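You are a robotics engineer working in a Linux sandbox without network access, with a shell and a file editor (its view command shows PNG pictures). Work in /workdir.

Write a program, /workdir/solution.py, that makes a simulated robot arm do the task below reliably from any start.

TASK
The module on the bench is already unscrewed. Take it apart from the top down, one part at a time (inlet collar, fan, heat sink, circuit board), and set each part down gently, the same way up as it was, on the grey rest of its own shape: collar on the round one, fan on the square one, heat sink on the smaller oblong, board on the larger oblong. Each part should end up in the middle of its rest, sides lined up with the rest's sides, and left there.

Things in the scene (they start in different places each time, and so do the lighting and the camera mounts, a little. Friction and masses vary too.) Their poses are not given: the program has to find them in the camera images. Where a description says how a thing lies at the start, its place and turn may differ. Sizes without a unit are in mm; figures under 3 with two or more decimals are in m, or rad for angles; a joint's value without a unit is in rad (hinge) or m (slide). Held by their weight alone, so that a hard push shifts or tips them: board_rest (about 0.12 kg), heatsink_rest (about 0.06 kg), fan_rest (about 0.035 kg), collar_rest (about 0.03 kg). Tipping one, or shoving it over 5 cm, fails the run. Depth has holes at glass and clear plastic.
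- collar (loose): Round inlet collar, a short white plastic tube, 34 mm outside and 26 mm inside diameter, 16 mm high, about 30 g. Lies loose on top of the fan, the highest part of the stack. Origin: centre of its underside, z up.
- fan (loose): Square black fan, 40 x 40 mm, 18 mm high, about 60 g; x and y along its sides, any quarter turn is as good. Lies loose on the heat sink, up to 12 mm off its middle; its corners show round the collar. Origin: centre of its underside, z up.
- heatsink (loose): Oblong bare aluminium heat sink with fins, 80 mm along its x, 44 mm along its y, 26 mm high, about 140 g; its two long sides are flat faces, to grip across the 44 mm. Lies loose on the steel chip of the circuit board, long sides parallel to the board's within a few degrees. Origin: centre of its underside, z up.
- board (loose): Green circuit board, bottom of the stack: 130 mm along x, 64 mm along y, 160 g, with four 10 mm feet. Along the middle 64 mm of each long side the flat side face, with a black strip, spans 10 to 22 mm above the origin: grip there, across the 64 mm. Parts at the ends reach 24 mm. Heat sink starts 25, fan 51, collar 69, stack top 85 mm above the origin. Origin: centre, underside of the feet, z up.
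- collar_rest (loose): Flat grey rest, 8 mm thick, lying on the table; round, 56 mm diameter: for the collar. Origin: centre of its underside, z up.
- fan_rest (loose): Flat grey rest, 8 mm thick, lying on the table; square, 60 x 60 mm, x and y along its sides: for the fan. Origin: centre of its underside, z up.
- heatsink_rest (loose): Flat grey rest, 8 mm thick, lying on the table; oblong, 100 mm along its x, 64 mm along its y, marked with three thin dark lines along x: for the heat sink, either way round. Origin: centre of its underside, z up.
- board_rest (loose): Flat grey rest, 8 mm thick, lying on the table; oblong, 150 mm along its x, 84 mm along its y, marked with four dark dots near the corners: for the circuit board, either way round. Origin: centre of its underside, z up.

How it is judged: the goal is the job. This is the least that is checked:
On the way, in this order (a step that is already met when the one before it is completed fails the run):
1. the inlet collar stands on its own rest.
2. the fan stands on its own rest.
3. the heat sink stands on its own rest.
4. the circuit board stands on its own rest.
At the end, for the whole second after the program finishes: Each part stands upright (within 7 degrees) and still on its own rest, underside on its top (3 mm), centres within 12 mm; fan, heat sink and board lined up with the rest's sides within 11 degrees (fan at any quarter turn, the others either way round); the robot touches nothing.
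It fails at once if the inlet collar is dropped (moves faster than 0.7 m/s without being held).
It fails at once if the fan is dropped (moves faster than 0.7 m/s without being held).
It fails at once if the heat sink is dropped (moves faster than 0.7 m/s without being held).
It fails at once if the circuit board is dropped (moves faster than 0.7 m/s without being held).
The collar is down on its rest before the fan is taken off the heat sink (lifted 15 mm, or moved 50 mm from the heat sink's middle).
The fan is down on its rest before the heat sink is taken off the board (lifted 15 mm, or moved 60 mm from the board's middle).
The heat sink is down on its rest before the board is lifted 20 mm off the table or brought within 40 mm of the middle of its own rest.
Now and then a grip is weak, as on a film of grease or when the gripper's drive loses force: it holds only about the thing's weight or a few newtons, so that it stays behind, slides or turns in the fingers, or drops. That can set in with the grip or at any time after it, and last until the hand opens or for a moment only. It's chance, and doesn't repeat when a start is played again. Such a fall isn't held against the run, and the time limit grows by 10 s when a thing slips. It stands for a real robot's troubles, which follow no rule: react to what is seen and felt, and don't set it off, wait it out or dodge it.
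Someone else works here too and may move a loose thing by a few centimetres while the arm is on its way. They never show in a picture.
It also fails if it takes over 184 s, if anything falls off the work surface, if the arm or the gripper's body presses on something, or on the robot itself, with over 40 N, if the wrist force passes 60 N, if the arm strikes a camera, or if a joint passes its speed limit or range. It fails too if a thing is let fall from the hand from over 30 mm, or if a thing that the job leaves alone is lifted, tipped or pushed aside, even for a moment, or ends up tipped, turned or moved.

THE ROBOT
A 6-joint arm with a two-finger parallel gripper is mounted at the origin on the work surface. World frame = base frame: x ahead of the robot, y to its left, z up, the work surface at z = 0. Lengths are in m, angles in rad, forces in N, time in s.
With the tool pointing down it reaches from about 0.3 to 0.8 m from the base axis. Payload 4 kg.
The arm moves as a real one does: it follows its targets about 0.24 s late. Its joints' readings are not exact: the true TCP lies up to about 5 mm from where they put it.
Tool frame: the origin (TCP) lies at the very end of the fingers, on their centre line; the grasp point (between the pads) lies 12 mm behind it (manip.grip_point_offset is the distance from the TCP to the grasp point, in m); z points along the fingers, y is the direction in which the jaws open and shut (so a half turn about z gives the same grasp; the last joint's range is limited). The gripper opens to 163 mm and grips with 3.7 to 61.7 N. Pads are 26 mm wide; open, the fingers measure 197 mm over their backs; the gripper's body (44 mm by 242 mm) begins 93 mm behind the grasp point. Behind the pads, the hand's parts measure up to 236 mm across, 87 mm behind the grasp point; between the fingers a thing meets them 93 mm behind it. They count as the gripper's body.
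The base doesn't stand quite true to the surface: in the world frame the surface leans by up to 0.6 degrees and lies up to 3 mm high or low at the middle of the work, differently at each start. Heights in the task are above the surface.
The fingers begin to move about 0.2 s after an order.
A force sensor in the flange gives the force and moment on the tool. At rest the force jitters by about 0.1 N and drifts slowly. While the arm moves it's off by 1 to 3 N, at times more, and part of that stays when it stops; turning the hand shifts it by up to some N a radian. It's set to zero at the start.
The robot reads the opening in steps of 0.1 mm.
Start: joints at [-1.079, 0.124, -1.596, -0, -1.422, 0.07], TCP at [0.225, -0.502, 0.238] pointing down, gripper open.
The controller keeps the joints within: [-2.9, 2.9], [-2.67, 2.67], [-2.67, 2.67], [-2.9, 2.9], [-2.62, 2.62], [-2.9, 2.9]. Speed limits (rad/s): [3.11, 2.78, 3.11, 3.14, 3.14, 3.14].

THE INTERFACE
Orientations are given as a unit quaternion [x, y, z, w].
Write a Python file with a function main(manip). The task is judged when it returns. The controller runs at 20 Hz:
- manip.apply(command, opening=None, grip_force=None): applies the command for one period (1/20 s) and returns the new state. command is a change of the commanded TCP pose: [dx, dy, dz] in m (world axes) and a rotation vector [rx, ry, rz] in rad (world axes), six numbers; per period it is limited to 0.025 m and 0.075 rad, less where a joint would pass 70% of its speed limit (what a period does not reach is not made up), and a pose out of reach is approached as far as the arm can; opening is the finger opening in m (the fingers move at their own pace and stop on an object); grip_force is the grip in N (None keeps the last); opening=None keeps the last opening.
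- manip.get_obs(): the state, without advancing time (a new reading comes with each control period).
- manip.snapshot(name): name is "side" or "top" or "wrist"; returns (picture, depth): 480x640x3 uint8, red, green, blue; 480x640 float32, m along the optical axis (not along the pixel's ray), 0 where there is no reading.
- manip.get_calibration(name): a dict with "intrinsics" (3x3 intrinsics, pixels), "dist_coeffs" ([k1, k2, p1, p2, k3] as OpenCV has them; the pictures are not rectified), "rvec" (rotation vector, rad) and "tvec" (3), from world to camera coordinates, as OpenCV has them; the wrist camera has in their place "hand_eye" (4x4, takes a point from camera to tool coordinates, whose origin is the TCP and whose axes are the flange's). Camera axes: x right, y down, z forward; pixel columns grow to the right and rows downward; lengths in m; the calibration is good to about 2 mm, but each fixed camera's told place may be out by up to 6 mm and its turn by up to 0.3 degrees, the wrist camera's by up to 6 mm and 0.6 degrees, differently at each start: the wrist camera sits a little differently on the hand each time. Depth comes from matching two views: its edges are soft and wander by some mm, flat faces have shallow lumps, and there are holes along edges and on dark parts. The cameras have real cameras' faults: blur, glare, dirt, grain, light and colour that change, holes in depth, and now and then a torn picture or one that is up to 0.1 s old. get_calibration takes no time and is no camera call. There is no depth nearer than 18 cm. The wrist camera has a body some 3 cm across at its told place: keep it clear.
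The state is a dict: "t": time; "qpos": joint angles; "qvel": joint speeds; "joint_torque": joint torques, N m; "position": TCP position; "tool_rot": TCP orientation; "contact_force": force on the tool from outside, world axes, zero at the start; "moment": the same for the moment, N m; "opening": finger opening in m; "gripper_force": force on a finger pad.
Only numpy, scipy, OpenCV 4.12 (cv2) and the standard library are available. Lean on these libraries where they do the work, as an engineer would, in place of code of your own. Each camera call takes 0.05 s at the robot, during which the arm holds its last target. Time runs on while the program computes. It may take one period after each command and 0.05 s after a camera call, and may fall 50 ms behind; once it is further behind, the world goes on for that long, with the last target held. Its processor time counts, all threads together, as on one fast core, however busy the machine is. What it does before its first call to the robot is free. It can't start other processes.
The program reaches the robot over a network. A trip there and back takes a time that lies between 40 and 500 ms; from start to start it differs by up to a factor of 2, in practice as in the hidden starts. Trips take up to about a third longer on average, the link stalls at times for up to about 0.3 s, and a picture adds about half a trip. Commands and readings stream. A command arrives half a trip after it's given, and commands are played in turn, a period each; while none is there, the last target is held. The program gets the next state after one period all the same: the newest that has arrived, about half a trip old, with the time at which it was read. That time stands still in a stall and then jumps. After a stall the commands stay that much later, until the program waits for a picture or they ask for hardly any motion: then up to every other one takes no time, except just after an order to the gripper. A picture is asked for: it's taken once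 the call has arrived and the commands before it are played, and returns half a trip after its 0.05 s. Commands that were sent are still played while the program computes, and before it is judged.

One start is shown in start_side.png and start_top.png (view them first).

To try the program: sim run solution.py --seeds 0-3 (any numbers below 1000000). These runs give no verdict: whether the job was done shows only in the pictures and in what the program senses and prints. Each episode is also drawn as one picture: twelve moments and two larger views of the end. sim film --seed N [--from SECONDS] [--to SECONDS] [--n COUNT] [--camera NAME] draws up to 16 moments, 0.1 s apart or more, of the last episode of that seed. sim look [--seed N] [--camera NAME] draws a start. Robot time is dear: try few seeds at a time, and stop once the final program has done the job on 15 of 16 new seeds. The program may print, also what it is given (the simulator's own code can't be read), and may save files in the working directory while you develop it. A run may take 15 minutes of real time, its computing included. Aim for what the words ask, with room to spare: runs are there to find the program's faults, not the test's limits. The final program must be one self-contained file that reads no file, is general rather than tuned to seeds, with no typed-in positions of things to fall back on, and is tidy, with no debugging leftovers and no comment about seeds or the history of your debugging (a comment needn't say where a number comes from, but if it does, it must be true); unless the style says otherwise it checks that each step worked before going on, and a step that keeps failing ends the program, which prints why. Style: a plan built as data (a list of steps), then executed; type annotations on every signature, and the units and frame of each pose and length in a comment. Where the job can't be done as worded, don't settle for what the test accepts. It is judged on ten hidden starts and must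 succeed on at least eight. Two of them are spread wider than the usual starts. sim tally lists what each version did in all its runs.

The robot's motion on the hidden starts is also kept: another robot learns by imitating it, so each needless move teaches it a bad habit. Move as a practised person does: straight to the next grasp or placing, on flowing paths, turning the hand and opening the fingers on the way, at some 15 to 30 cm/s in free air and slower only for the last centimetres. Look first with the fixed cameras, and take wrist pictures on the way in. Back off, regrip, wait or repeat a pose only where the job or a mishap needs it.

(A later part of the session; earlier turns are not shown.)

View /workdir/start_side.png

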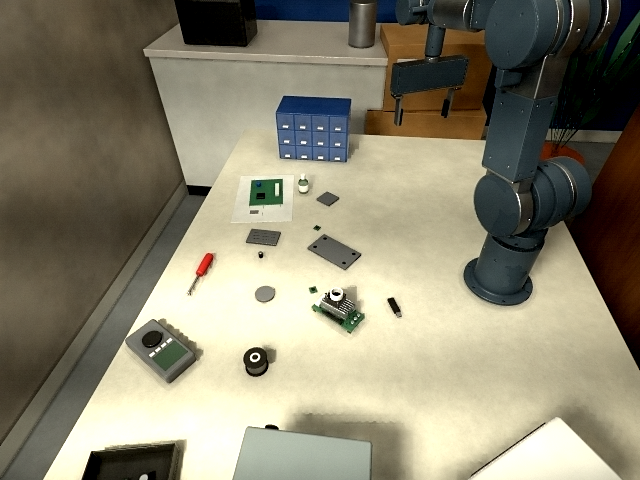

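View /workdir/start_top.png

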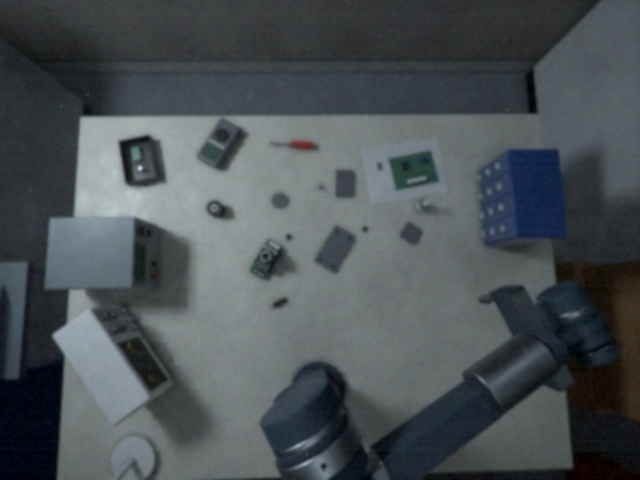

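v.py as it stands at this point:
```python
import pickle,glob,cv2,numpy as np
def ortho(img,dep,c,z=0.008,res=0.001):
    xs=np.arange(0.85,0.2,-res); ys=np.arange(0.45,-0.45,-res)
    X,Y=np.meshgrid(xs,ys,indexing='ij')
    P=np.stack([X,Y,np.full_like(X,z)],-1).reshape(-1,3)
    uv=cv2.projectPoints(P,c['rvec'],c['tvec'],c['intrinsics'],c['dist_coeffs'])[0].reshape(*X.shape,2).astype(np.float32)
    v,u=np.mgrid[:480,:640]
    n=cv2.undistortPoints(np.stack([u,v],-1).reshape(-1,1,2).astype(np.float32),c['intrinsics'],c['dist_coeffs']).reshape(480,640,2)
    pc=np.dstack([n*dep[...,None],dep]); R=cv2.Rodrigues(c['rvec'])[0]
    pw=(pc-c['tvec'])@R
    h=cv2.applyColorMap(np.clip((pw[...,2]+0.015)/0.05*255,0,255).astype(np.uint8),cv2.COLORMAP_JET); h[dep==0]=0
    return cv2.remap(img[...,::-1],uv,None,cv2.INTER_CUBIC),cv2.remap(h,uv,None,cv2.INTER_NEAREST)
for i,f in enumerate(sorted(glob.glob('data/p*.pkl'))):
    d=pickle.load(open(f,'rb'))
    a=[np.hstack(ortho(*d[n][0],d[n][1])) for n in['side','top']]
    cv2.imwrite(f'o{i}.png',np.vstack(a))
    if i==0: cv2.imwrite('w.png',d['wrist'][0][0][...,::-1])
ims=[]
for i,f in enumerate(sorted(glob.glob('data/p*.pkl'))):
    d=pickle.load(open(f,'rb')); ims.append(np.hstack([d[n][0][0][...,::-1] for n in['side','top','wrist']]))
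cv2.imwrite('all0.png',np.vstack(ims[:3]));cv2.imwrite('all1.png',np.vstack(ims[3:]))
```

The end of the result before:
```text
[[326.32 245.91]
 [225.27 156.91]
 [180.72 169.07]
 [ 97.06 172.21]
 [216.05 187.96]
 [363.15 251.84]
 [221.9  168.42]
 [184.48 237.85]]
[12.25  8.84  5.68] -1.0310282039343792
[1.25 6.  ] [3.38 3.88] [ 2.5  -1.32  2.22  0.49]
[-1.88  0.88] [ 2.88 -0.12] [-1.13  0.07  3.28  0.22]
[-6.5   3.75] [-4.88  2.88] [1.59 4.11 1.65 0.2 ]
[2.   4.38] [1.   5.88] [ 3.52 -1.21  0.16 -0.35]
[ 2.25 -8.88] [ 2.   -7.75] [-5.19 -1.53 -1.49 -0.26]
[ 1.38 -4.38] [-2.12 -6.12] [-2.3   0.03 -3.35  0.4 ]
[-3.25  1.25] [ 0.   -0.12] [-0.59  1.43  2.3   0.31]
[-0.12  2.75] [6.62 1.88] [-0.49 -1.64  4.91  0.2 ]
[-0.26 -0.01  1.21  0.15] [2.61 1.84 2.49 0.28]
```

```bash
cd /workdir; cat > solution.py <<'E'
"""Take the module apart from the top down and set each part on its own rest.

Units: m, rad, N and s throughout. Frames: "world" is the robot's base frame, "tool" has its origin
at the TCP (z along the fingers, y across the jaws). A "height" is measured up from the bench, whose
plane is fitted in every picture. A "yaw" is a turn about world z; the tool always points down.
"""
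from __future__ import annotations

from dataclasses import dataclass, replace
from itertools import product
from typing import Any, Callable, Iterator

import cv2
import numpy as np
from scipy.ndimage import map_coordinates
from scipy.optimize import least_squares
from scipy.spatial.transform import Rotation

Array = np.ndarray
State = dict[str, Any]


# ------------------------------------------------------------------------------------- the things

@dataclass(frozen=True)
class Shape:
    """An upright prism. Lengths in m, in the thing's own frame (origin: centre of its underside)."""
    name: str
    length: float          # along x
    width: float           # along y
    top: float             # height of the face whose outline is looked for
    symmetry: float        # rad, the smallest turn that changes nothing; 0 for a round thing
    below: float = 0.006   # depth readings down to this far under `top` belong to the face ...
    above: float = 0.006   # ... and so do those up to this far over it
    bore: float = 0.0      # diameter of a hole through the middle


@dataclass(frozen=True)
class Part:
    """A part, the rest it goes on and how it is gripped. Lengths in m, in the part's frame."""
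    shape: Shape
    rest: Shape
    start: float           # height of its underside in the stack
    tall: float            # its highest point over its underside
    tip: float             # fingertips over its underside when gripped
    jaw: float             # opening when gripped
    force: float           # N, grip


@dataclass(frozen=True)
class Pose:
    """Where a thing stands: centre xy (m, world), yaw (rad, world), underside height (m)."""
    xy: Array
    yaw: float = 0.0
    base: float = 0.0


REST_TOP = 0.008  # m, height of a rest's top face
COLLAR = Part(Shape("collar", 0.034, 0.034, 0.016, 0.0, below=0.007, bore=0.026),
              Shape("collar rest", 0.056, 0.056, REST_TOP, 0.0, below=0.004),
              start=0.069, tall=0.016, tip=0.004, jaw=0.030, force=12.0)
FAN = Part(Shape("fan", 0.040, 0.040, 0.018, np.pi / 2, below=0.007),
           Shape("fan rest", 0.060, 0.060, REST_TOP, np.pi / 2, below=0.004),
           start=0.051, tall=0.018, tip=0.004, jaw=0.040, force=15.0)
HEAT_SINK = Part(Shape("heat sink", 0.080, 0.044, 0.026, np.pi, below=0.012),
                 Shape("heat sink rest", 0.100, 0.064, REST_TOP, np.pi, below=0.004),
                 start=0.025, tall=0.026, tip=0.006, jaw=0.044, force=20.0)
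BOARD = Part(Shape("board", 0.130, 0.064, 0.015, np.pi, above=0.015),
             Shape("board rest", 0.150, 0.084, REST_TOP, np.pi, below=0.004),
             start=0.0, tall=0.025, tip=0.008, jaw=0.064, force=22.0)
PARTS = (COLLAR, FAN, HEAT_SINK, BOARD)  # top down


class Mishap(Exception):
    """A step did not work; the job goes on from the start of this part's transfer."""

    def __init__(self, part: Part, why: str) -> None:
        super().__init__(f"{part.shape.name}: {why}")
        self.part = part


class GiveUp(Exception):
    """The job cannot go on."""


def turned(xy: Array, yaw: float) -> Array:
    """Plane vectors (..., 2) turned by yaw (rad)."""
    c, s = np.cos(yaw), np.sin(yaw)
    return xy @ np.array([[c, s], [-s, c]])


def wrapped(angle: float, period: float = 2 * np.pi) -> float:
    """The equivalent angle (rad) nearest to zero; 0 if the period is 0 (any turn is as good)."""
    return (angle + period / 2) % period - period / 2 if period else 0.0


def outside_by(shape: Shape, xy: Array) -> Array:
    """Signed distance (m, negative inside) from the outline, for points in the shape's frame."""
    if not shape.symmetry:
        return np.hypot(xy[..., 0], xy[..., 1]) - shape.width / 2
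    return np.maximum(np.abs(xy[..., 0]) - shape.length / 2, np.abs(xy[..., 1]) - shape.width / 2)


def lattice(half_x: float, half_y: float, cell: float) -> Array:
    """Points (rows along y, columns along x, 2) `cell` apart, centred on zero; all in m."""
    nx, ny = int(np.ceil(half_x / cell)), int(np.ceil(half_y / cell))
    return np.stack(np.meshgrid(np.arange(-nx, nx + 1), np.arange(-ny, ny + 1)), -1) * cell


# ----------------------------------------------------------------------------------------- seeing

BAND = 0.008       # m, width of the strip of lower ground expected round an outline
CELL = 0.002       # m, grid of the outline search
MIN_FIT = 0.70     # least agreement (at most 1) of a wrist picture with an outline
MIN_FAR_FIT = 0.45  # the same for the coarser fixed cameras
MIN_SEEN = 0.08    # least share of an outline that must show, in its worst direction
# End face of a pad, with its V-groove, and then up its back edge: m, tool frame, y from the pad's face.
PAD_OUTLINE = np.array([(12.2, 8, 0), (12.2, 0, 0), (8.8, 0, 0), (0, 5.7, 0), (-8.8, 0, 0),
                        (-12.2, 0, 0), (-12.2, 0, -15)]) / 1000


@dataclass(frozen=True)
class Match:
    """An outline found in a picture."""
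    pose: Pose
    fit: float    # agreement of what shows with the outline, -1 to 1
    seen: float   # share of the outline that shows, in the direction it pins down worst


class View:
    """A depth picture as heights over the bench. `camera` (4x4) takes camera to world, in m."""

    def __init__(self, depth: Array, calibration: State, camera: Array, close: bool) -> None:
        self.intrinsics = np.asarray(calibration["intrinsics"], float)
        self.camera = camera
        self.close = close
        self.min_fit = MIN_FIT if close else MIN_FAR_FIT
        if np.any(calibration["dist_coeffs"]):
            maps = cv2.initUndistortRectifyMap(self.intrinsics, calibration["dist_coeffs"], None,
                                               self.intrinsics, depth.shape[::-1], cv2.CV_32FC1)
            depth = cv2.remap(depth, *maps, cv2.INTER_NEAREST)
        self.depth = np.where(depth > 0, depth, np.nan).astype(np.float32)
        self.rays = camera[:3, :3] @ np.linalg.inv(self.intrinsics)  # pixel to world, per m of depth
        self.bench = self._fit_bench()  # world z of the bench = bench . (x, y, 1)
        normal = np.array([-self.bench[0], -self.bench[1], 1.0])
        self.height = self._along(normal) - np.float32(self.bench[2])

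    def _along(self, direction: Array, step: int = 1) -> Array:
        """Component (m) along a world direction of every step-th pixel's world point."""
        a, b, c = (direction @ self.rays).astype(np.float32)
        rows, cols = (np.arange(0, n, step, dtype=np.float32) for n in self.depth.shape)
        origin = np.float32(direction @ self.camera[:3, 3])
        return self.depth[::step, ::step] * (a * cols + (b * rows + c)[:, None]) + origin

    def points(self, step: int) -> Array:
        """Every step-th pixel's point (rows, columns, 3), m, world; NaN without a reading."""
        return np.stack([self._along(axis, step) for axis in np.eye(3)], -1)

    def _fit_bench(self) -> Array:
        """The plane through the bench's points, trimming whatever stands on it."""
        points = self.points(6).reshape(-1, 3).astype(float)
        points = points[(np.abs(points[:, 2]) < 0.04) & (np.hypot(points[:, 0], points[:, 1]) < 1.0)]
        if len(points) < 200:
            raise ValueError("the bench does not show in the depth picture")
        basis = np.c_[points[:, :2], np.ones(len(points))]
        plane = np.array([0.0, 0.0, np.median(points[:, 2])])
        for tolerance in (0.012, 0.006, 0.004, 0.003, 0.002, 0.002):
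            near = np.abs(basis @ plane - points[:, 2]) < tolerance * (1.0 if self.close else 1.6)
            plane = np.linalg.lstsq(basis[near], points[near, 2], rcond=None)[0]
        return plane

    def to_pixels(self, height: float) -> Array:
        """Homography from world (x, y, 1) on the level `height` (m) over the bench to pixels."""
        level = np.array([[1, 0, 0], [0, 1, 0], self.bench + (0, 0, height), [0, 0, 1]])
        return self.intrinsics @ np.linalg.inv(self.camera)[:3] @ level


class Face:
    """What a view says about a shape's top face lying at a given height.

    A ray that ends on that level votes +1, one that passes on to lower ground votes -1, and one
    that is stopped higher up or has no reading votes 0.
    """

    def __init__(self, view: View, shape: Shape, base: float) -> None:
        self.shape, self.base = shape, base
        top = base + shape.top
        height = view.height
        if shape == HEAT_SINK.shape and view.close:  # bridge the gaps between the fins
            filled = np.nan_to_num(height, nan=-1.0)
            closed = cv2.morphologyEx(filled, cv2.MORPH_CLOSE, np.ones((7, 7), np.uint8))
            height = np.where(np.abs(closed - top) < shape.below, closed, height)
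        votes = np.clip((height - np.float32(top - shape.below)) / np.float32(0.002), -1, 1)
        self.votes = np.where(height < top + shape.above, votes, np.float32(0))
        self.homography = view.to_pixels(top - shape.below / 2)
        self.bore = shape.bore if view.close else 0.0

    def _sample(self, centre: Array, yaw: float, grid: Array) -> Array:
        """The votes on a lattice (m) laid at `centre` (m, world) and turned by `yaw`."""
        cell = grid[0, 1, 0] - grid[0, 0, 0]
        cells = np.eye(3)
        cells[:2, :2] = turned(np.eye(2), yaw).T * cell
        cells[:2, 2] = centre + turned(grid[0, 0], yaw)
        return cv2.warpPerspective(self.votes, self.homography @ cells, grid.shape[1::-1],
                                   flags=cv2.INTER_LINEAR | cv2.WARP_INVERSE_MAP)

    def _zones(self, grid: Array, slack: float) -> tuple[Array, Array]:
        """Masks of the face and of the band round it, leaving out `slack` (m) at the outline."""
        out = outside_by(self.shape, grid)
        face = (out < -slack) & (np.linalg.norm(grid, axis=-1) >= self.bore / 2)
        return face, (out > slack) & (out < BAND)

    def _window(self, cell: float) -> Array:
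        """A lattice (m, shape's frame) covering the face and its band."""
        return lattice(self.shape.length / 2 + BAND, self.shape.width / 2 + BAND, cell)

    def search(self, centre: Array, radius: float, yaws: Array, count: int = 1) -> list[Pose]:
        """The best `count` distinct poses within `radius` (m) of `centre` (m, world)."""
        cell = CELL if radius < 0.1 else 2 * CELL
        window = self._window(cell)
        face, band = self._zones(window, 0.0)
        template = (face / face.sum() - band / band.sum()).astype(np.float32)
        offsets = lattice(radius, radius, cell)
        grid = lattice(*(offsets[-1, -1] + window[-1, -1] - cell / 2), cell)
        distance = np.linalg.norm(offsets, axis=-1)
        penalty = np.where(distance > radius, 9.0, 0.02 * distance / radius).astype(np.float32)
        peaks = []
        for yaw in yaws:
            score = cv2.matchTemplate(self._sample(centre, yaw, grid), template, cv2.TM_CCORR) - penalty
            for _ in range(count):
                _, best, _, (col, row) = cv2.minMaxLoc(score)
                peaks.append((best, Pose(centre + turned(offsets[row, col], yaw), yaw, self.base)))
                cv2.circle(score, (col, row), int(self.shape.width / cell), -9.0, -1)
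        poses: list[Pose] = []
        for _, pose in sorted(peaks, key=lambda peak: -peak[0]):
            if len(poses) < count and all(np.linalg.norm(pose.xy - p.xy) > self.shape.width for p in poses):
                poses.append(pose)
        return poses

    def refine(self, pose: Pose) -> Match:
        """Fit the outline to the votes, starting from a pose that is right to a few mm."""
        grid = self._window(CELL / 2)
        votes = self._sample(pose.xy, pose.yaw, grid)
        rim = np.abs(outside_by(self.shape, grid)) < BAND * 0.75
        rim &= np.linalg.norm(grid, axis=-1) >= self.bore / 2
        points, sign, weight = grid[rim], np.sign(votes[rim]), np.sqrt(np.abs(votes[rim]))
        lever = self.shape.length / 2  # m, turns the third unknown, a length, into a yaw

        def outline(shift: Array) -> Array:
            local = turned(points - shift[:2] * CELL, -shift[2] * CELL / lever)
            return -np.tanh(outside_by(self.shape, local) / 0.0015)

        def misfit(shift: Array) -> Array:
            return np.r_[weight * (outline(shift) - sign), 0.3 * shift]

        shift = least_squares(misfit, np.zeros(3), method="lm", xtol=0.01, ftol=1e-3, max_nfev=40).x
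        axes = np.eye(3)[:3 if self.shape.symmetry else 2]
        slopes = np.stack([outline(shift + 0.1 * axis) - outline(shift) for axis in axes], -1)
        slopes /= np.linalg.norm(slopes, axis=0) + 1e-9
        seen = np.linalg.eigvalsh((slopes * weight[:, None] ** 2).T @ slopes)[0]
        pose = Pose(pose.xy + turned(shift[:2] * CELL, pose.yaw), pose.yaw + shift[2] * CELL / lever, self.base)
        votes = self._sample(pose.xy, pose.yaw, grid)
        face, band = (votes[zone].sum() / (np.abs(votes[zone]).sum() + 0.03 * zone.sum())
                      for zone in self._zones(grid, 0.001))
        return Match(pose, float(face - band) / 2, float(seen))


def yaws_of(shape: Shape, middle: float = 0.0, spread: float = np.pi) -> Array:
    """Yaws (rad) to try for a shape, up to `spread` either side of `middle`."""
    if not shape.symmetry:
        return np.array([middle])
    step = np.pi / 18
    steps = int(np.ceil(min(spread, shape.symmetry / 2) / step))
    return middle + step * np.arange(-steps, steps + 1)


def best_match(view: View, shape: Shape, guess: Pose, radius: float, spread: float = np.pi) -> Match:
    """The best outline within `radius` (m) and `spread` (rad) of the guess, at the guess's height."""
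    face = Face(view, shape, guess.base)
    return face.refine(face.search(guess.xy, radius, yaws_of(shape, guess.yaw, spread))[0])


def locate(view: View, shape: Shape, guess: Pose, radius: float, spread: float = np.pi,
           seen: float = MIN_SEEN) -> Pose | None:
    """The thing's pose near the guess, or None if the view does not show it well enough."""
    match = best_match(view, shape, guess, radius, spread)
    return match.pose if match.fit > view.min_fit and match.seen > seen else None


def correct_hand_eye(picture: Array, calibration: State, opening: float) -> Array:
    """The wrist camera's pose (4x4, camera to tool, m), moved so that the pads lie where it sees them."""
    intrinsics, told = np.asarray(calibration["intrinsics"]), np.asarray(calibration["hand_eye"])
    grey = cv2.GaussianBlur(cv2.medianBlur(picture, 3).astype(np.float32).mean(2), (0, 0), 1.0)
    gradient = cv2.Sobel(grey, -1, 1, 0), cv2.Sobel(grey, -1, 0, 1)

    def project(points: Array, hand_eye: Array) -> Array:
        pixels = (points - hand_eye[:3, 3]) @ hand_eye[:3, :3] @ intrinsics.T
        return pixels[:, :2] / pixels[:, 2:]

    def moved(change: Array) -> Array:  # x, y, z (m) and a turn about z (rad), tool frame
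        motion = np.eye(4)
        motion[:3, :3], motion[:3, 3] = Rotation.from_rotvec([0, 0, change[3]]).as_matrix(), change[:3]
        return motion @ told

    grooves, found = [], []
    for side in (-1, 1):
        pad = (PAD_OUTLINE + (0, opening / 2, 0)) * (1, side, 1)
        corners = project(pad, told)
        edges = np.diff(corners, axis=0)
        samples = (corners[:-1, None] + np.linspace(0.1, 0.9, 8)[:, None] * edges[:, None]).reshape(-1, 2)
        outward = np.repeat(side * edges[:, ::-1] * (-1, 1), 8, axis=0)
        shift = np.zeros(2)  # px
        for reach, step in ((15, 1.0), (1, 0.125)):
            shifts = shift + lattice(reach, reach, step).reshape(-1, 2)
            cols, rows = (samples + shifts[:, None]).transpose(2, 0, 1)
            contrast = sum(map_coordinates(g, [rows, cols], order=1) @ n for g, n in zip(gradient, outward.T))
            shift = shifts[np.argmax(contrast)]
        grooves.append(pad[3])
        found.append(corners[3] + shift)
    change = least_squares(lambda c: (project(np.array(grooves), moved(c)) - found).ravel(),
                           np.zeros(4), x_scale=0.001).x
    if np.abs(change[:3]).max() > 0.010 or abs(change[3]) > 0.02:
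        raise ValueError("the finger pads do not show clearly in the wrist picture")
    return moved(change)


WORK_CENTRE = np.array([0.45, 0.0])  # m, world: with WORK_RADIUS, the bench within the arm's reach
WORK_RADIUS = 0.62                   # m


def candidates(views: list[View], shape: Shape, base: float) -> list[Match]:
    """Likely poses of a shape anywhere in reach: found in the first view, rated in all of them."""
    face, *others = (Face(view, shape, base) for view in views)
    matches = []
    for pose in face.search(WORK_CENTRE, WORK_RADIUS, yaws_of(shape), count=4):
        if 0.25 < np.linalg.norm(pose.xy) < 0.87:
            match = face.refine(pose)
            again = [other.refine(other.search(match.pose.xy, 0.02, np.array([match.pose.yaw]))[0])
                     for other in others]
            rating = np.mean([m.fit * min(1.0, m.seen / 0.5) for m in (match, *again)])
            matches.append(replace(match, fit=float(rating)))
    return matches


def find_layout(top: View, side: View) -> dict[Shape, Pose]:
    """The poses of the stack's parts and of the rests, to about 1 cm."""
    module = replace(BOARD.shape, above=0.080)
    stacks = []
    for board in candidates([top], module, 0.0):
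        crown = best_match(top, replace(FAN.shape, above=0.022), replace(board.pose, base=FAN.start), 0.035)
        stacks.append((min(board.fit, crown.fit), board.pose, crown.pose))
    fit, board, crown = max(stacks, key=lambda stack: stack[0], default=(-1.0, None, None))
    if fit < MIN_FAR_FIT:
        raise ValueError("the module does not show in the top picture")
    sink = locate(top, HEAT_SINK.shape, replace(board, base=HEAT_SINK.start), 0.02, 0.2) or board
    layout = {COLLAR.shape: replace(crown, base=COLLAR.start), FAN.shape: crown,
              HEAT_SINK.shape: replace(sink, base=HEAT_SINK.start), BOARD.shape: board}
    choices = [rests for rests in product(*(candidates([top, side], part.rest, 0.0) for part in PARTS))
               if all(np.linalg.norm(a.pose.xy - b.pose.xy) > 0.05 for i, a in enumerate(rests) for b in rests[:i])]
    rests = max(choices, key=lambda choice: sum(match.fit for match in choice), default=None)
    if rests is None or min(match.fit for match in rests) < 0.7 * MIN_FAR_FIT:
        raise ValueError("not all four rests show in the fixed cameras")
    return layout | {part.rest: match.pose for part, match in zip(PARTS, rests)}


def find_clutter(top: View, layout: dict[Shape, Pose], ceiling: float) -> Array:
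    """Points (x, y in m, world; height in m) on the other things, under `ceiling` (m) where the arm is."""
    height = cv2.medianBlur(np.nan_to_num(top.height), 3)
    arm = cv2.dilate((height > ceiling).astype(np.uint8), np.ones((7, 7), np.uint8)) > 0
    points = np.dstack([top.points(2)[..., :2], height[::2, ::2]])[~arm[::2, ::2]]
    reach = np.hypot(points[:, 0], points[:, 1])
    points = points[(points[:, 2] > 0.010) & (reach > 0.2) & (reach < 0.95) & (points[:, 0] > 0)]
    for shape, pose in layout.items():
        margin = 0.012 if shape == BOARD.shape else 0.003
        points = points[outside_by(shape, turned(points[:, :2] - pose.xy, -pose.yaw)) > margin]
    return points


# ----------------------------------------------------------------------------------------- moving

PERIOD = 0.05        # s
FREE_SPEED = 0.27    # m/s, across free air
RISE_SPEED = 0.20    # m/s, up and down in free air
NEAR_SPEED = 0.09    # m/s, down to a grasp or a rest
TOUCH_SPEED = 0.02   # m/s, the last millimetres of setting down
TURN_SPEED = 1.1     # rad/s
WRIST_RANGE = 2.6    # rad, the most that the tool's yaw may differ from its bearing from the base


def ramp(seconds: float, blend: int = 9) -> Array:
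    """Progress from 0 to 1 per period: `seconds` at an even pace, eased over `blend` more periods."""
    pace = np.convolve(np.ones(max(1, int(np.ceil(seconds / PERIOD)))), np.hanning(blend + 2)[1:-1])
    return np.cumsum(pace) / pace.sum()


def overlay(*moves: tuple[int, Array, Array]) -> Array:
    """Sum of moves (first period, ramp, change of x, y, z in m and yaw in rad; world), per period."""
    periods = np.arange(max(first + len(progress) for first, progress, _ in moves))
    return sum(np.interp(periods - first, np.arange(len(progress)), progress, left=0.0)[:, None] * change
               for first, progress, change in moves)


def across(change: Array) -> tuple[Array, Array]:
    """The ramp and the level share of a change of pose (x, y, z in m and yaw in rad; world)."""
    seconds = max(np.linalg.norm(change[:2]) / FREE_SPEED, abs(change[3]) / TURN_SPEED)
    return ramp(seconds), change * (1, 1, 0, 1)


def upward(distance: float) -> Array:
    """The change of pose for a vertical move (m)."""
    return np.array([0.0, 0.0, distance, 0.0])


class Arm:
    """The robot with its tool pointing down. Poses are (x, y, z in m, yaw in rad) of the TCP, world."""

    def __init__(self, manip: Any) -> None:
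        self.manip = manip
        self.state: State = manip.get_obs()
        x_axis = Rotation.from_quat(self.state["tool_rot"]).as_matrix()[:, 0]
        self.target = np.r_[self.state["position"], np.arctan2(x_axis[1], x_axis[0])]
        self.pace = np.zeros(4)  # the last period's change of the target
        self.opening: float | None = None  # m, as ordered
        self.force: float | None = None    # N, as ordered

    def step(self, change: Array) -> None:
        """Move the target by `change` for one period."""
        self.state = self.manip.apply([*change[:3], 0.0, 0.0, change[3]], self.opening, self.force)
        self.target, self.pace = self.target + change, change

    def follow(self, path: Array, stop: Callable[[], bool] | None = None) -> bool:
        """Play offsets from the present target, a period each; False if `stop` cut it short."""
        for change in np.diff(path, axis=0, prepend=np.zeros((1, 4))):
            self.step(change)
            if stop and stop():
                return False
        return True

    def brake(self) -> None:
        """Run out smoothly from a move that was cut short."""
        self.follow(np.cumsum(np.linspace(0.8, 0.0, 5)[:, None] * self.pace, axis=0))

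    def wait(self, seconds: float, until: Callable[[], bool] | None = None) -> bool:
        """Hold the pose for at most `seconds`; True if `until` came about."""
        return not self.follow(np.zeros((round(seconds / PERIOD), 4)), until)

    def push(self) -> float:
        """Upward force on the tool (N, world), with the sensor's slowly changing offset."""
        return float(self.state["contact_force"][2])

    def tool(self) -> Array:
        """The measured tool pose (4x4, tool to world, m)."""
        pose = np.eye(4)
        pose[:3, :3], pose[:3, 3] = Rotation.from_quat(self.state["tool_rot"]).as_matrix(), self.state["position"]
        return pose


# ---------------------------------------------------------------------------------------- the job

JAW_GAP = 0.012       # m, each pad from the part on the way down to it
RELEASE_GAP = 0.007   # m, each pad from the part after letting go
PICK_HOVER = 0.040    # m, fingertips over a part while looking at it
PLACE_HOVER = 0.065   # m, a carried part over its rest while looking at the rest
LOOKOUT = 0.16        # m, height of the TCP for a wide look
CLEARANCE = 0.025     # m, kept over whatever the hand passes
MOVED = 0.07          # m, how far from its last known place a thing is looked for
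MAX_OFFSET = 0.008    # m, a part further than this from its rest's middle is set down again
MAX_TWIST = 0.13      # rad, likewise for its turn
MAX_TRIES = 5         # per part
LOOKS = 3             # pictures taken before giving up on a view


class Job:
    """What is known of the bench, and the actions that the plan is made of."""

    def __init__(self, manip: Any) -> None:
        self.manip = manip
        self.arm = Arm(manip)
        self.calibration = {name: manip.get_calibration(name) for name in ("top", "side", "wrist")}
        self.hand_eye = np.asarray(self.calibration["wrist"]["hand_eye"])  # camera to tool, m
        self.poses: dict[Shape, Pose] = {}
        self.clutter = np.zeros((0, 3))   # x, y (m, world) and height (m)
        self.bench = np.zeros(3)          # plane, as in View
        self.views: dict[str, View] = {}  # pictures taken since the arm last moved
        self.held: Part | None = None
        self.jaw = 0.0                    # m, opening read when the held part was gripped
        self.lost: set[Part] = set()
        self.placed: set[Part] = set()
        self.confirmed: set[Part] = set()

    # ---- pictures

    def look(self, name: str) -> View:
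        """A new picture; one from the wrist is taken again if the arm was still moving."""
        calibration = self.calibration[name]
        for attempt in range(LOOKS):
            _, depth = self.manip.snapshot(name)
            self.arm.state = self.manip.get_obs()
            if name == "wrist":
                if np.abs(self.arm.state["qvel"]).max() > 0.04 and attempt < LOOKS - 1:
                    continue
                camera = self.arm.tool() @ self.hand_eye
            else:
                camera = np.eye(4)
                camera[:3, :3], camera[:3, 3] = cv2.Rodrigues(calibration["rvec"])[0], np.ravel(calibration["tvec"])
                camera = np.linalg.inv(camera)
            try:
                self.views[name] = View(depth, calibration, camera, close=name == "wrist")
            except ValueError:
                continue
            if name == "wrist":
                self.bench = self.views[name].bench
            return self.views[name]
        raise GiveUp(f"the {name} camera gives no usable depth")

    def each_view(self) -> Iterator[View]:
        """The cameras' pictures from where the arm stands, best first, each taken only if needed."""
        for name in ("wrist", "top", "side"):
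            yield self.views.get(name) or self.look(name)

    def hover(self, xy: Array, height: float, yaw: float, opening: float | None = None) -> View:
        """Travel to a pose (m and rad, world; height in m) and take a wrist picture there."""
        self.travel(np.r_[xy, self.level(xy, height), yaw], opening)
        self.arm.wait(0.25)
        return self.look("wrist")

    # ---- free motion

    def level(self, xy: Array, height: float) -> float:
        """World z (m) of a height (m) over the bench at xy (m, world)."""
        return float(self.bench @ (*xy, 1.0)) + height

    def obstacles(self) -> Array:
        """Points (x, y in m, world; height in m) on the clutter and on the parts that stand about."""
        groups = [self.clutter]
        for part in PARTS:
            if part != self.held:
                pose = self.poses[part.shape]
                xy = pose.xy + turned(lattice(part.shape.length / 2, part.shape.width / 2, 0.008), pose.yaw)
                groups.append(np.insert(xy.reshape(-1, 2), 2, pose.base + part.tall, axis=1))
        return np.vstack(groups)

    def floor(self, points: Array, xy: Array, yaw: float, opening: float, margin: float) -> float:
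        """TCP height (m) at which the hand, widened by `margin` (m), would touch one of the points."""
        blocks = [(0.0, 0.016, opening / 2 + 0.017, 0.0),  # m, tool frame: middle x, half x, half y, over the TCP
                  (0.0, 0.022, 0.121, 0.099),
                  (0.030, 0.065, 0.050, 0.155)]            # fingers, body, and wrist with camera
        if self.held:
            blocks.append((0.0, self.held.shape.length / 2, self.held.shape.width / 2, -self.held.tip))
        local = turned(points[:, :2] - xy, -yaw)
        return max(points[(np.abs(local[:, 0] - x) < half_x + margin) & (np.abs(local[:, 1]) < half_y + margin), 2]
                   .max(initial=0.0) - over for x, half_x, half_y, over in blocks)

    def travel(self, goal: Array, opening: float | None = None) -> None:
        """One flowing move to a TCP pose (m and rad, world): up, across and down, overlapped as far as is clear."""
        arm, start = self.arm, self.arm.target
        progress, shift = across(goal - start)
        points = self.obstacles()
        width = max(arm.state["opening"] if opening is None else opening, 0.04)
        shares = np.linspace(0, 1, 3 + int(np.linalg.norm(shift[:2]) / 0.02 + abs(shift[3]) / 0.2))
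        floors = np.array([self.level(p[:2], self.floor(points, p[:2], p[3], width, 0.015) + CLEARANCE)
                           for p in start + shares[:, None] * shift])
        goal_z = max(goal[2], floors[-1])
        cruise = max(start[2], goal_z, floors.max())
        rise = (0, ramp((cruise - start[2]) / RISE_SPEED), upward(cruise - start[2]))

        def clear(path: Array, first: int) -> bool:
            share = overlay((first, progress, np.ones(1)), (0, np.zeros(len(path)), np.ones(1)))[:, 0]
            moving = share * (np.linalg.norm(shift[:2]) + 0.05 * abs(shift[3])) > 0.001
            return bool(np.all((start[2] + path[:, 2] > np.interp(share, shares, floors) - 0.002)[moving]))

        first = next(n for n in range(len(rise[1]) + 1) if clear(overlay(rise, (n, progress, shift)), n))
        end = first + len(progress)
        for fall in range(first, end + 1):
            seconds = max((cruise - goal_z) / RISE_SPEED, (end - fall - 9) * PERIOD)
            path = overlay(rise, (first, progress, shift), (fall, ramp(seconds), upward(goal_z - cruise)))
            if clear(path, first):
                break
        self.views.clear()
        away = min(first + 4, len(path) - 1)  # the fingers are set once the hand is clear of things
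        if arm.follow(path[:away], self.dropped):
            arm.opening = arm.opening if opening is None else opening
            if arm.follow(path[away:] - path[away - 1], self.dropped):
                return
        arm.brake()
        raise self.lose()

    def lowering(self, goal: Array, headroom: float, speed: float) -> Array:
        """A path down to a TCP pose (m and rad, world) that is in line before it has sunk `headroom` (m)."""
        change = goal - self.arm.target
        progress, shift = across(change)
        sinking = ramp(abs(change[2]) / speed)
        delay = max(0, len(progress) - int(np.searchsorted(sinking * abs(change[2]), headroom)))
        self.views.clear()
        return overlay((0, progress, shift), (delay, sinking, upward(change[2])))

    def yaw_options(self, part: Part, pose: Pose, start: float) -> list[tuple[float, float]]:
        """Tool yaws (rad, world) that fit the part at a pose, each with its cost in rad from `start`."""
        bearing = np.arctan2(pose.xy[1], pose.xy[0])
        turns = np.arange(-24, 25) * (part.shape.symmetry or np.pi / 8)
        tall = self.clutter[self.clutter[:, 2] > 0.03]
        options = []
        for yaw in (pose.yaw if part.shape.symmetry else start) + turns:
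            if abs(yaw - bearing) < WRIST_RANGE:
                floor = self.floor(tall, pose.xy, yaw, part.shape.width + 2 * JAW_GAP, 0.012)
                blocked = floor > max(pose.base + part.tip - 0.010, 0.0)
                options.append((abs(yaw - start) + 0.3 * abs(yaw - bearing) + 10.0 * blocked, yaw))
        return options

    def grasp_yaw(self, part: Part) -> float:
        """The tool yaw (rad, world) for gripping a part that makes for least turning up to its rest."""
        rest = replace(self.poses[part.rest], base=REST_TOP)
        return min((cost + min(self.yaw_options(part, rest, yaw))[0], yaw)
                   for cost, yaw in self.yaw_options(part, self.poses[part.shape], self.arm.target[3]))[1]

    def in_line(self, shape: Shape) -> float:
        """The tool yaw (rad, world) nearest to the present one that is in line with a thing."""
        return self.arm.target[3] + wrapped(self.poses[shape].yaw - self.arm.target[3], shape.symmetry)

    # ---- mishaps

    def dropped(self) -> bool:
        """Whether the fingers have closed on nothing where they held a part."""
        return self.held is not None and self.arm.state["opening"] < self.jaw - 0.008

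    def lose(self) -> Mishap:
        """Note that the held part is gone, last known under the hand."""
        part, self.held = self.held, None
        self.lost.add(part)
        return Mishap(part, "it slipped out of the fingers")

    def find_lost(self, part: Part) -> None:
        """Find a part that is not where it was thought to be."""
        raise GiveUp("lost")

    def find_rest(self, part: Part) -> None:
        """Find a rest that is not under the carried part, drawing the hand back for a free view."""
        guess, yaw = self.poses[part.rest], self.arm.target[3]
        view = self.hover(guess.xy - turned(np.array([0.07, 0.0]), yaw), LOOKOUT, yaw)
        pose = locate(view, part.rest, guess, 0.15, seen=0.25)
        if pose is None:
            matches = candidates([self.look("top"), self.look("side")], part.rest, 0.0)
            pose = max(matches, key=lambda match: match.fit).pose if matches else guess
        self.poses[part.rest] = pose

    # ---- the actions

    def survey(self, _: Part) -> None:
        """From the start pose, correct the wrist camera's place and find everything on the bench."""
        trouble = None
        for _ in range(LOOKS):
            try:
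                picture, _ = self.manip.snapshot("wrist")
                self.hand_eye = correct_hand_eye(picture, self.calibration["wrist"], self.arm.state["opening"])
                break
            except ValueError as error:
                print(f"survey: {error}")
        for _ in range(LOOKS):
            try:
                top = self.look("top")
                self.poses = find_layout(top, self.look("side"))
                self.clutter = find_clutter(top, self.poses, self.arm.target[2] - 0.015)
                self.bench = top.bench
                return
            except ValueError as error:
                trouble = error
        raise GiveUp(f"survey: {trouble}")

    def reach(self, part: Part) -> None:
        """Bring the open hand over the part, and see where exactly it lies."""
        if part in self.lost:
            self.find_lost(part)
        guess = self.poses[part.shape]
        view = self.hover(guess.xy, guess.base + part.tall + PICK_HOVER, self.grasp_yaw(part),
                          part.shape.width + 2 * JAW_GAP)
        pose = locate(view, part.shape, guess, MOVED) or locate(self.look("wrist"), part.shape, guess, MOVED)
        if pose is None:
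            self.lost.add(part)
            raise Mishap(part, "it is not under the hand")
        self.poses[part.shape] = pose
        for under in PARTS[PARTS.index(part) + 1:][:1]:
            if under not in self.placed:
                self.refresh(under.shape, MIN_SEEN)
        self.refresh(part.rest, 0.5)

    def refresh(self, shape: Shape, seen: float) -> None:
        """Update a thing's pose if the present wrist picture shows the share `seen` of its outline."""
        self.poses[shape] = locate(self.views["wrist"], shape, self.poses[shape], MOVED, seen=seen) or self.poses[shape]

    def grasp(self, part: Part) -> None:
        """Go down round the part and close the fingers on it."""
        arm, pose = self.arm, self.poses[part.shape]
        goal = np.r_[pose.xy, self.level(pose.xy, pose.base + part.tip), self.in_line(part.shape)]
        above, calm = arm.target.copy(), arm.push()
        if not arm.follow(self.lowering(goal, PICK_HOVER - 0.010, NEAR_SPEED), lambda: arm.push() - calm > 8.0):
            arm.follow(overlay((0, ramp(0.25, 3), upward(above[2] - arm.target[2]))))
            raise Mishap(part, "the fingers met something on the way down")
        arm.opening, arm.force = 0.0, part.force
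        gripped = arm.wait(2.0, lambda: arm.state["gripper_force"] > 0.6 * part.force)
        self.jaw = arm.state["opening"]
        if not gripped or abs(self.jaw - part.jaw) > 0.005:
            self.let_go(part)
            raise Mishap(part, f"no firm grip (opening {self.jaw * 1000:.1f} mm)")
        self.held = part

    def let_go(self, part: Part) -> None:
        """Open the fingers a little wider than the part."""
        arm = self.arm
        arm.opening = max(part.shape.width, arm.state["opening"]) + 2 * RELEASE_GAP
        if not arm.wait(3.0, lambda: arm.state["opening"] > arm.opening - 1.5 * RELEASE_GAP):
            raise GiveUp("the fingers do not open")
        self.held = None

    def carry(self, part: Part) -> None:
        """Take the part to just over its rest, and see where exactly the rest lies."""
        for _ in range(LOOKS):
            guess = self.poses[part.rest]
            yaw = min(self.yaw_options(part, replace(guess, base=REST_TOP), self.arm.target[3]))[1]
            view = self.hover(guess.xy, REST_TOP + part.tip + PLACE_HOVER, yaw)
            if self.dropped():
                raise self.lose()
            pose = locate(view, part.rest, guess, MOVED, 0.7)
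            if pose is not None:
                self.poses[part.rest] = pose
                return
            print(f"{part.rest.name}: it is not under the hand")
            self.find_rest(part)
        raise GiveUp(f"the {part.rest.name} cannot be found")

    def set_down(self, part: Part) -> None:
        """Lower the part until it stands on its rest, and let go."""
        arm, rest = self.arm, self.poses[part.rest]
        goal = np.r_[rest.xy, self.level(rest.xy, REST_TOP + part.tip - 0.0005), self.in_line(part.rest)]
        last = 0.012  # m, the slow stretch
        path = self.lowering(goal + upward(last), PLACE_HOVER - 0.025, NEAR_SPEED)
        slow = overlay((len(path) - 8, ramp(last / TOUCH_SPEED, 7), upward(-last)))
        path = np.pad(path, ((0, len(slow) - len(path)), (0, 0)), mode="edge") + slow
        calm = arm.push()
        arm.follow(path, lambda: self.dropped() or arm.push() - calm > 5.0)
        if self.dropped():
            arm.brake()
            raise self.lose()
        arm.wait(0.15)
        self.let_go(part)
        self.poses[part.shape] = Pose(rest.xy, arm.target[3], REST_TOP)
        self.placed.add(part)

    def withdraw(self, _: Part) -> None:
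        """Lift the hand clear of the last part."""
        self.hover(self.arm.target[:2], LOOKOUT, self.arm.target[3])

    def confirm(self, part: Part) -> None:
        """Check in the pictures that the part stands in the middle of its rest."""
        for view in self.each_view():
            laden = replace(part.rest, above=part.tall + 0.006)
            rest = locate(view, laden, self.poses[part.rest], 0.03, 0.3, seen=0.4)
            pose = rest and locate(view, part.shape, replace(rest, base=REST_TOP), 0.03, seen=0.3)
            if pose:
                offset, twist = np.linalg.norm(pose.xy - rest.xy), wrapped(pose.yaw - rest.yaw, part.shape.symmetry)
                print(f"{part.shape.name}: {offset * 1000:.1f} mm and {np.degrees(twist):.1f} deg off its rest's middle", view.close)
                if offset < MAX_OFFSET and abs(twist) < MAX_TWIST:
                    self.confirmed.add(part)
                    return
        print("UNCONFIRMED", part.shape.name)


# --------------------------------------------------------------------------------------- the plan

@dataclass(frozen=True)
class Step:
    """One action of the job and the part it is about."""
    action: Callable[[Job, Part], None]
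    part: Part


def build_plan() -> list[Step]:
    """Each part is checked on its rest from over the stack, before the next one is touched."""
    plan = [Step(Job.survey, PARTS[0])]
    for index, part in enumerate(PARTS):
        plan.append(Step(Job.reach, part))
        plan += [Step(Job.confirm, previous) for previous in PARTS[:index][-1:]]
        plan += [Step(action, part) for action in (Job.grasp, Job.carry, Job.set_down)]
    plan.append(Step(Job.withdraw, PARTS[-1]))
    return plan + [Step(Job.confirm, part) for part in reversed(PARTS)]


def execute(plan: list[Step], job: Job) -> None:
    """Run the steps in turn; after a mishap, go on from the reach for the part it befell."""
    tries = dict.fromkeys(PARTS, 1)
    index = 0
    while index < len(plan):
        step = plan[index]
        index += 1
        if step.part in job.placed and step.action not in (Job.confirm, Job.withdraw):
            continue
        try:
            step.action(job, step.part)
        except Mishap as mishap:
            print(f"{job.arm.state['t']:.1f} s, {mishap}")
            tries[mishap.part] += 1
            if tries[mishap.part] > MAX_TRIES:
                raise GiveUp(f"{MAX_TRIES} tries failed, the last with {mishap}") from mishap
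            job.placed.discard(mishap.part)
            index = plan.index(Step(Job.reach, mishap.part))


def main(manip: Any) -> None:
    """Do the job, or print why it had to stop."""
    cv2.setNumThreads(1)
    try:
        execute(build_plan(), Job(manip))
        print("done: all four parts stand on their rests")
    except GiveUp as reason:
        print(f"stopped: {reason}")
E
cat > off.py <<'E'
import pickle,glob,cv2,numpy as np,time
import solution as S
from scipy.spatial.transform import Rotation as Ro
np.set_printoptions(precision=3,suppress=True,linewidth=200)
cv2.setNumThreads(1)
def fixed(dep,c):
    cam=np.eye(4);cam[:3,:3]=cv2.Rodrigues(c['rvec'])[0];cam[:3,3]=c['tvec'];return S.View(dep,c,np.linalg.inv(cam),False)
def wrist(dep,c,o,he=None):
    T=np.eye(4);T[:3,:3]=Ro.from_quat(o['tool_rot']).as_matrix();T[:3,3]=o['position'];return S.View(dep,c,T@(c['hand_eye'] if he is None else he),True)
def draw(img,v,sh,p,col=(0,0,255),k=1):
    if sh.symmetry: P=np.array([[1,1],[1,-1],[-1,-1],[-1,1]])*[sh.length/2,sh.width/2]
    else: a=np.linspace(0,6.28,24);P=np.c_[np.cos(a),np.sin(a)]*sh.width/2
    q=np.c_[p.xy+S.turned(P,p.yaw),np.ones(len(P))]@v.to_pixels(p.base+sh.top).T
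    cv2.polylines(img,[np.rint(((q[:,:2]/q[:,2:]+.5)*k-.5)*8).astype(np.int32)],True,col,1,cv2.LINE_AA,3)
if __name__=='__main__':
    out=[]
    for f in sorted(glob.glob('data/p*.pkl')):
        d=pickle.load(open(f,'rb')); t=time.process_time()
        top,side=[fixed(d[n][0][1],d[n][1]) for n in('top','side')]
        L=S.find_layout(top,side); C=S.find_clutter(top,L,.223); t1=time.process_time()-t
        he=S.correct_hand_eye(d['wrist'][0][0],d['wrist'][1],.16327)
        print(f,t1,len(C),(he-d['wrist'][1]['hand_eye'])[:3,3]*1000)
        for p in S.PARTS: print('  ',p.rest.name,[round(m.fit,2) for m in S.candidates([top,side],p.rest,0)])
        print('  ',[(round(m.fit,2),round(S.best_match(top,S.replace(S.FAN.shape,above=.022),S.replace(m.pose,base=.051),.035).fit,2)) for m in S.candidates([top],S.replace(S.BOARD.shape,above=.08),0)])
        img=cv2.resize(d['top'][0][0][...,::-1],None,fx=1.5,fy=1.5)
        for sh,p in L.items(): draw(img,top,sh,p,k=1.5)
        for c in C:
            q=top.to_pixels(c[2])@[c[0],c[1],1]; cv2.circle(img,tuple((q[:2]/q[2]*1.5).astype(int)),1,(0,255,255),-1)
        out.append(img[150:600])
    cv2.imwrite('w.png',np.vstack([np.hstack(out[i:i+2]) for i in (0,2,4)]))
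E
python3 off.py
```

View /workdir/w.png

```text
data/p1799221159302888141.pkl 0.34368683899999997 5299 [ 2.617 -0.743  2.207]
   collar rest [0.79, 0.23, 0.16, 0.29]
   fan rest [0.81, 0.76, 0.38, 0.29]
   heat sink rest [0.64, 0.42, 0.57, 0.47]
   board rest [0.59, 0.59, 0.5, 0.29]
   [(0.89, 0.89), (0.48, 0.61)]
data/p1799221159379957846.pkl 0.3322661600000001 4856 [-1.014  0.388  3.196]
   collar rest [0.79, 0.57, 0.35, 0.4]
   fan rest [0.67, 0.67, 0.48, 0.48]
   heat sink rest [0.68, 0.62, 0.54, 0.34]
   board rest [0.73, 0.48, 0.36, 0.33]
   [(0.86, 0.88), (0.36, 0.64)]
data/p1799221159398813715.pkl 0.31948058999999995 4993 [1.657 4.369 1.648]
   collar rest [0.77, 0.3, 0.15, 0.48]
   fan rest [0.81, 0.74, 0.45, 0.56]
   heat sink rest [0.34, 0.74, 0.49, 0.44]
   board rest [0.73, 0.43, 0.45, 0.36]
   [(0.89, 0.93), (0.36, 0.66), (0.3, 0.6)]
data/p1799221159472373131.pkl 0.3470249400000003 5024 [ 3.46  -1.529  0.069]
   collar rest [0.76, 0.23, 0.43, 0.2]
   fan rest [0.76, 0.76, 0.41, 0.33]
   heat sink rest [0.67, 0.5, 0.55, 0.6]
   board rest [0.72, 0.6, 0.44, 0.36]
   [(0.8, 0.82), (0.39, 0.67)]
data/p1799221163817319292.pkl 0.3000310700000006 5140 [-5.319 -1.874 -1.306]
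   collar rest [0.74, 0.26, 0.43, 0.3]
   fan rest [0.79, 0.67, 0.44, 0.38]
   heat sink rest [0.76, 0.58, 0.55, 0.58]
   board rest [0.84, 0.53, 0.5, 0.29]
   [(0.85, 0.92), (0.37, 0.61)]
data/p1799221163931980185.pkl 0.3562151790000003 4970 [-2.165  0.547 -3.35 ]
   collar rest [0.7, 0.5, 0.43, 0.48]
   fan rest [0.87, 0.77, 0.46, 0.37]
   heat sink rest [0.71, 0.47, 0.59, 0.5]
   board rest [0.82, 0.46, 0.49, 0.25]
   [(0.76, 0.78), (0.37, 0.62)]
```

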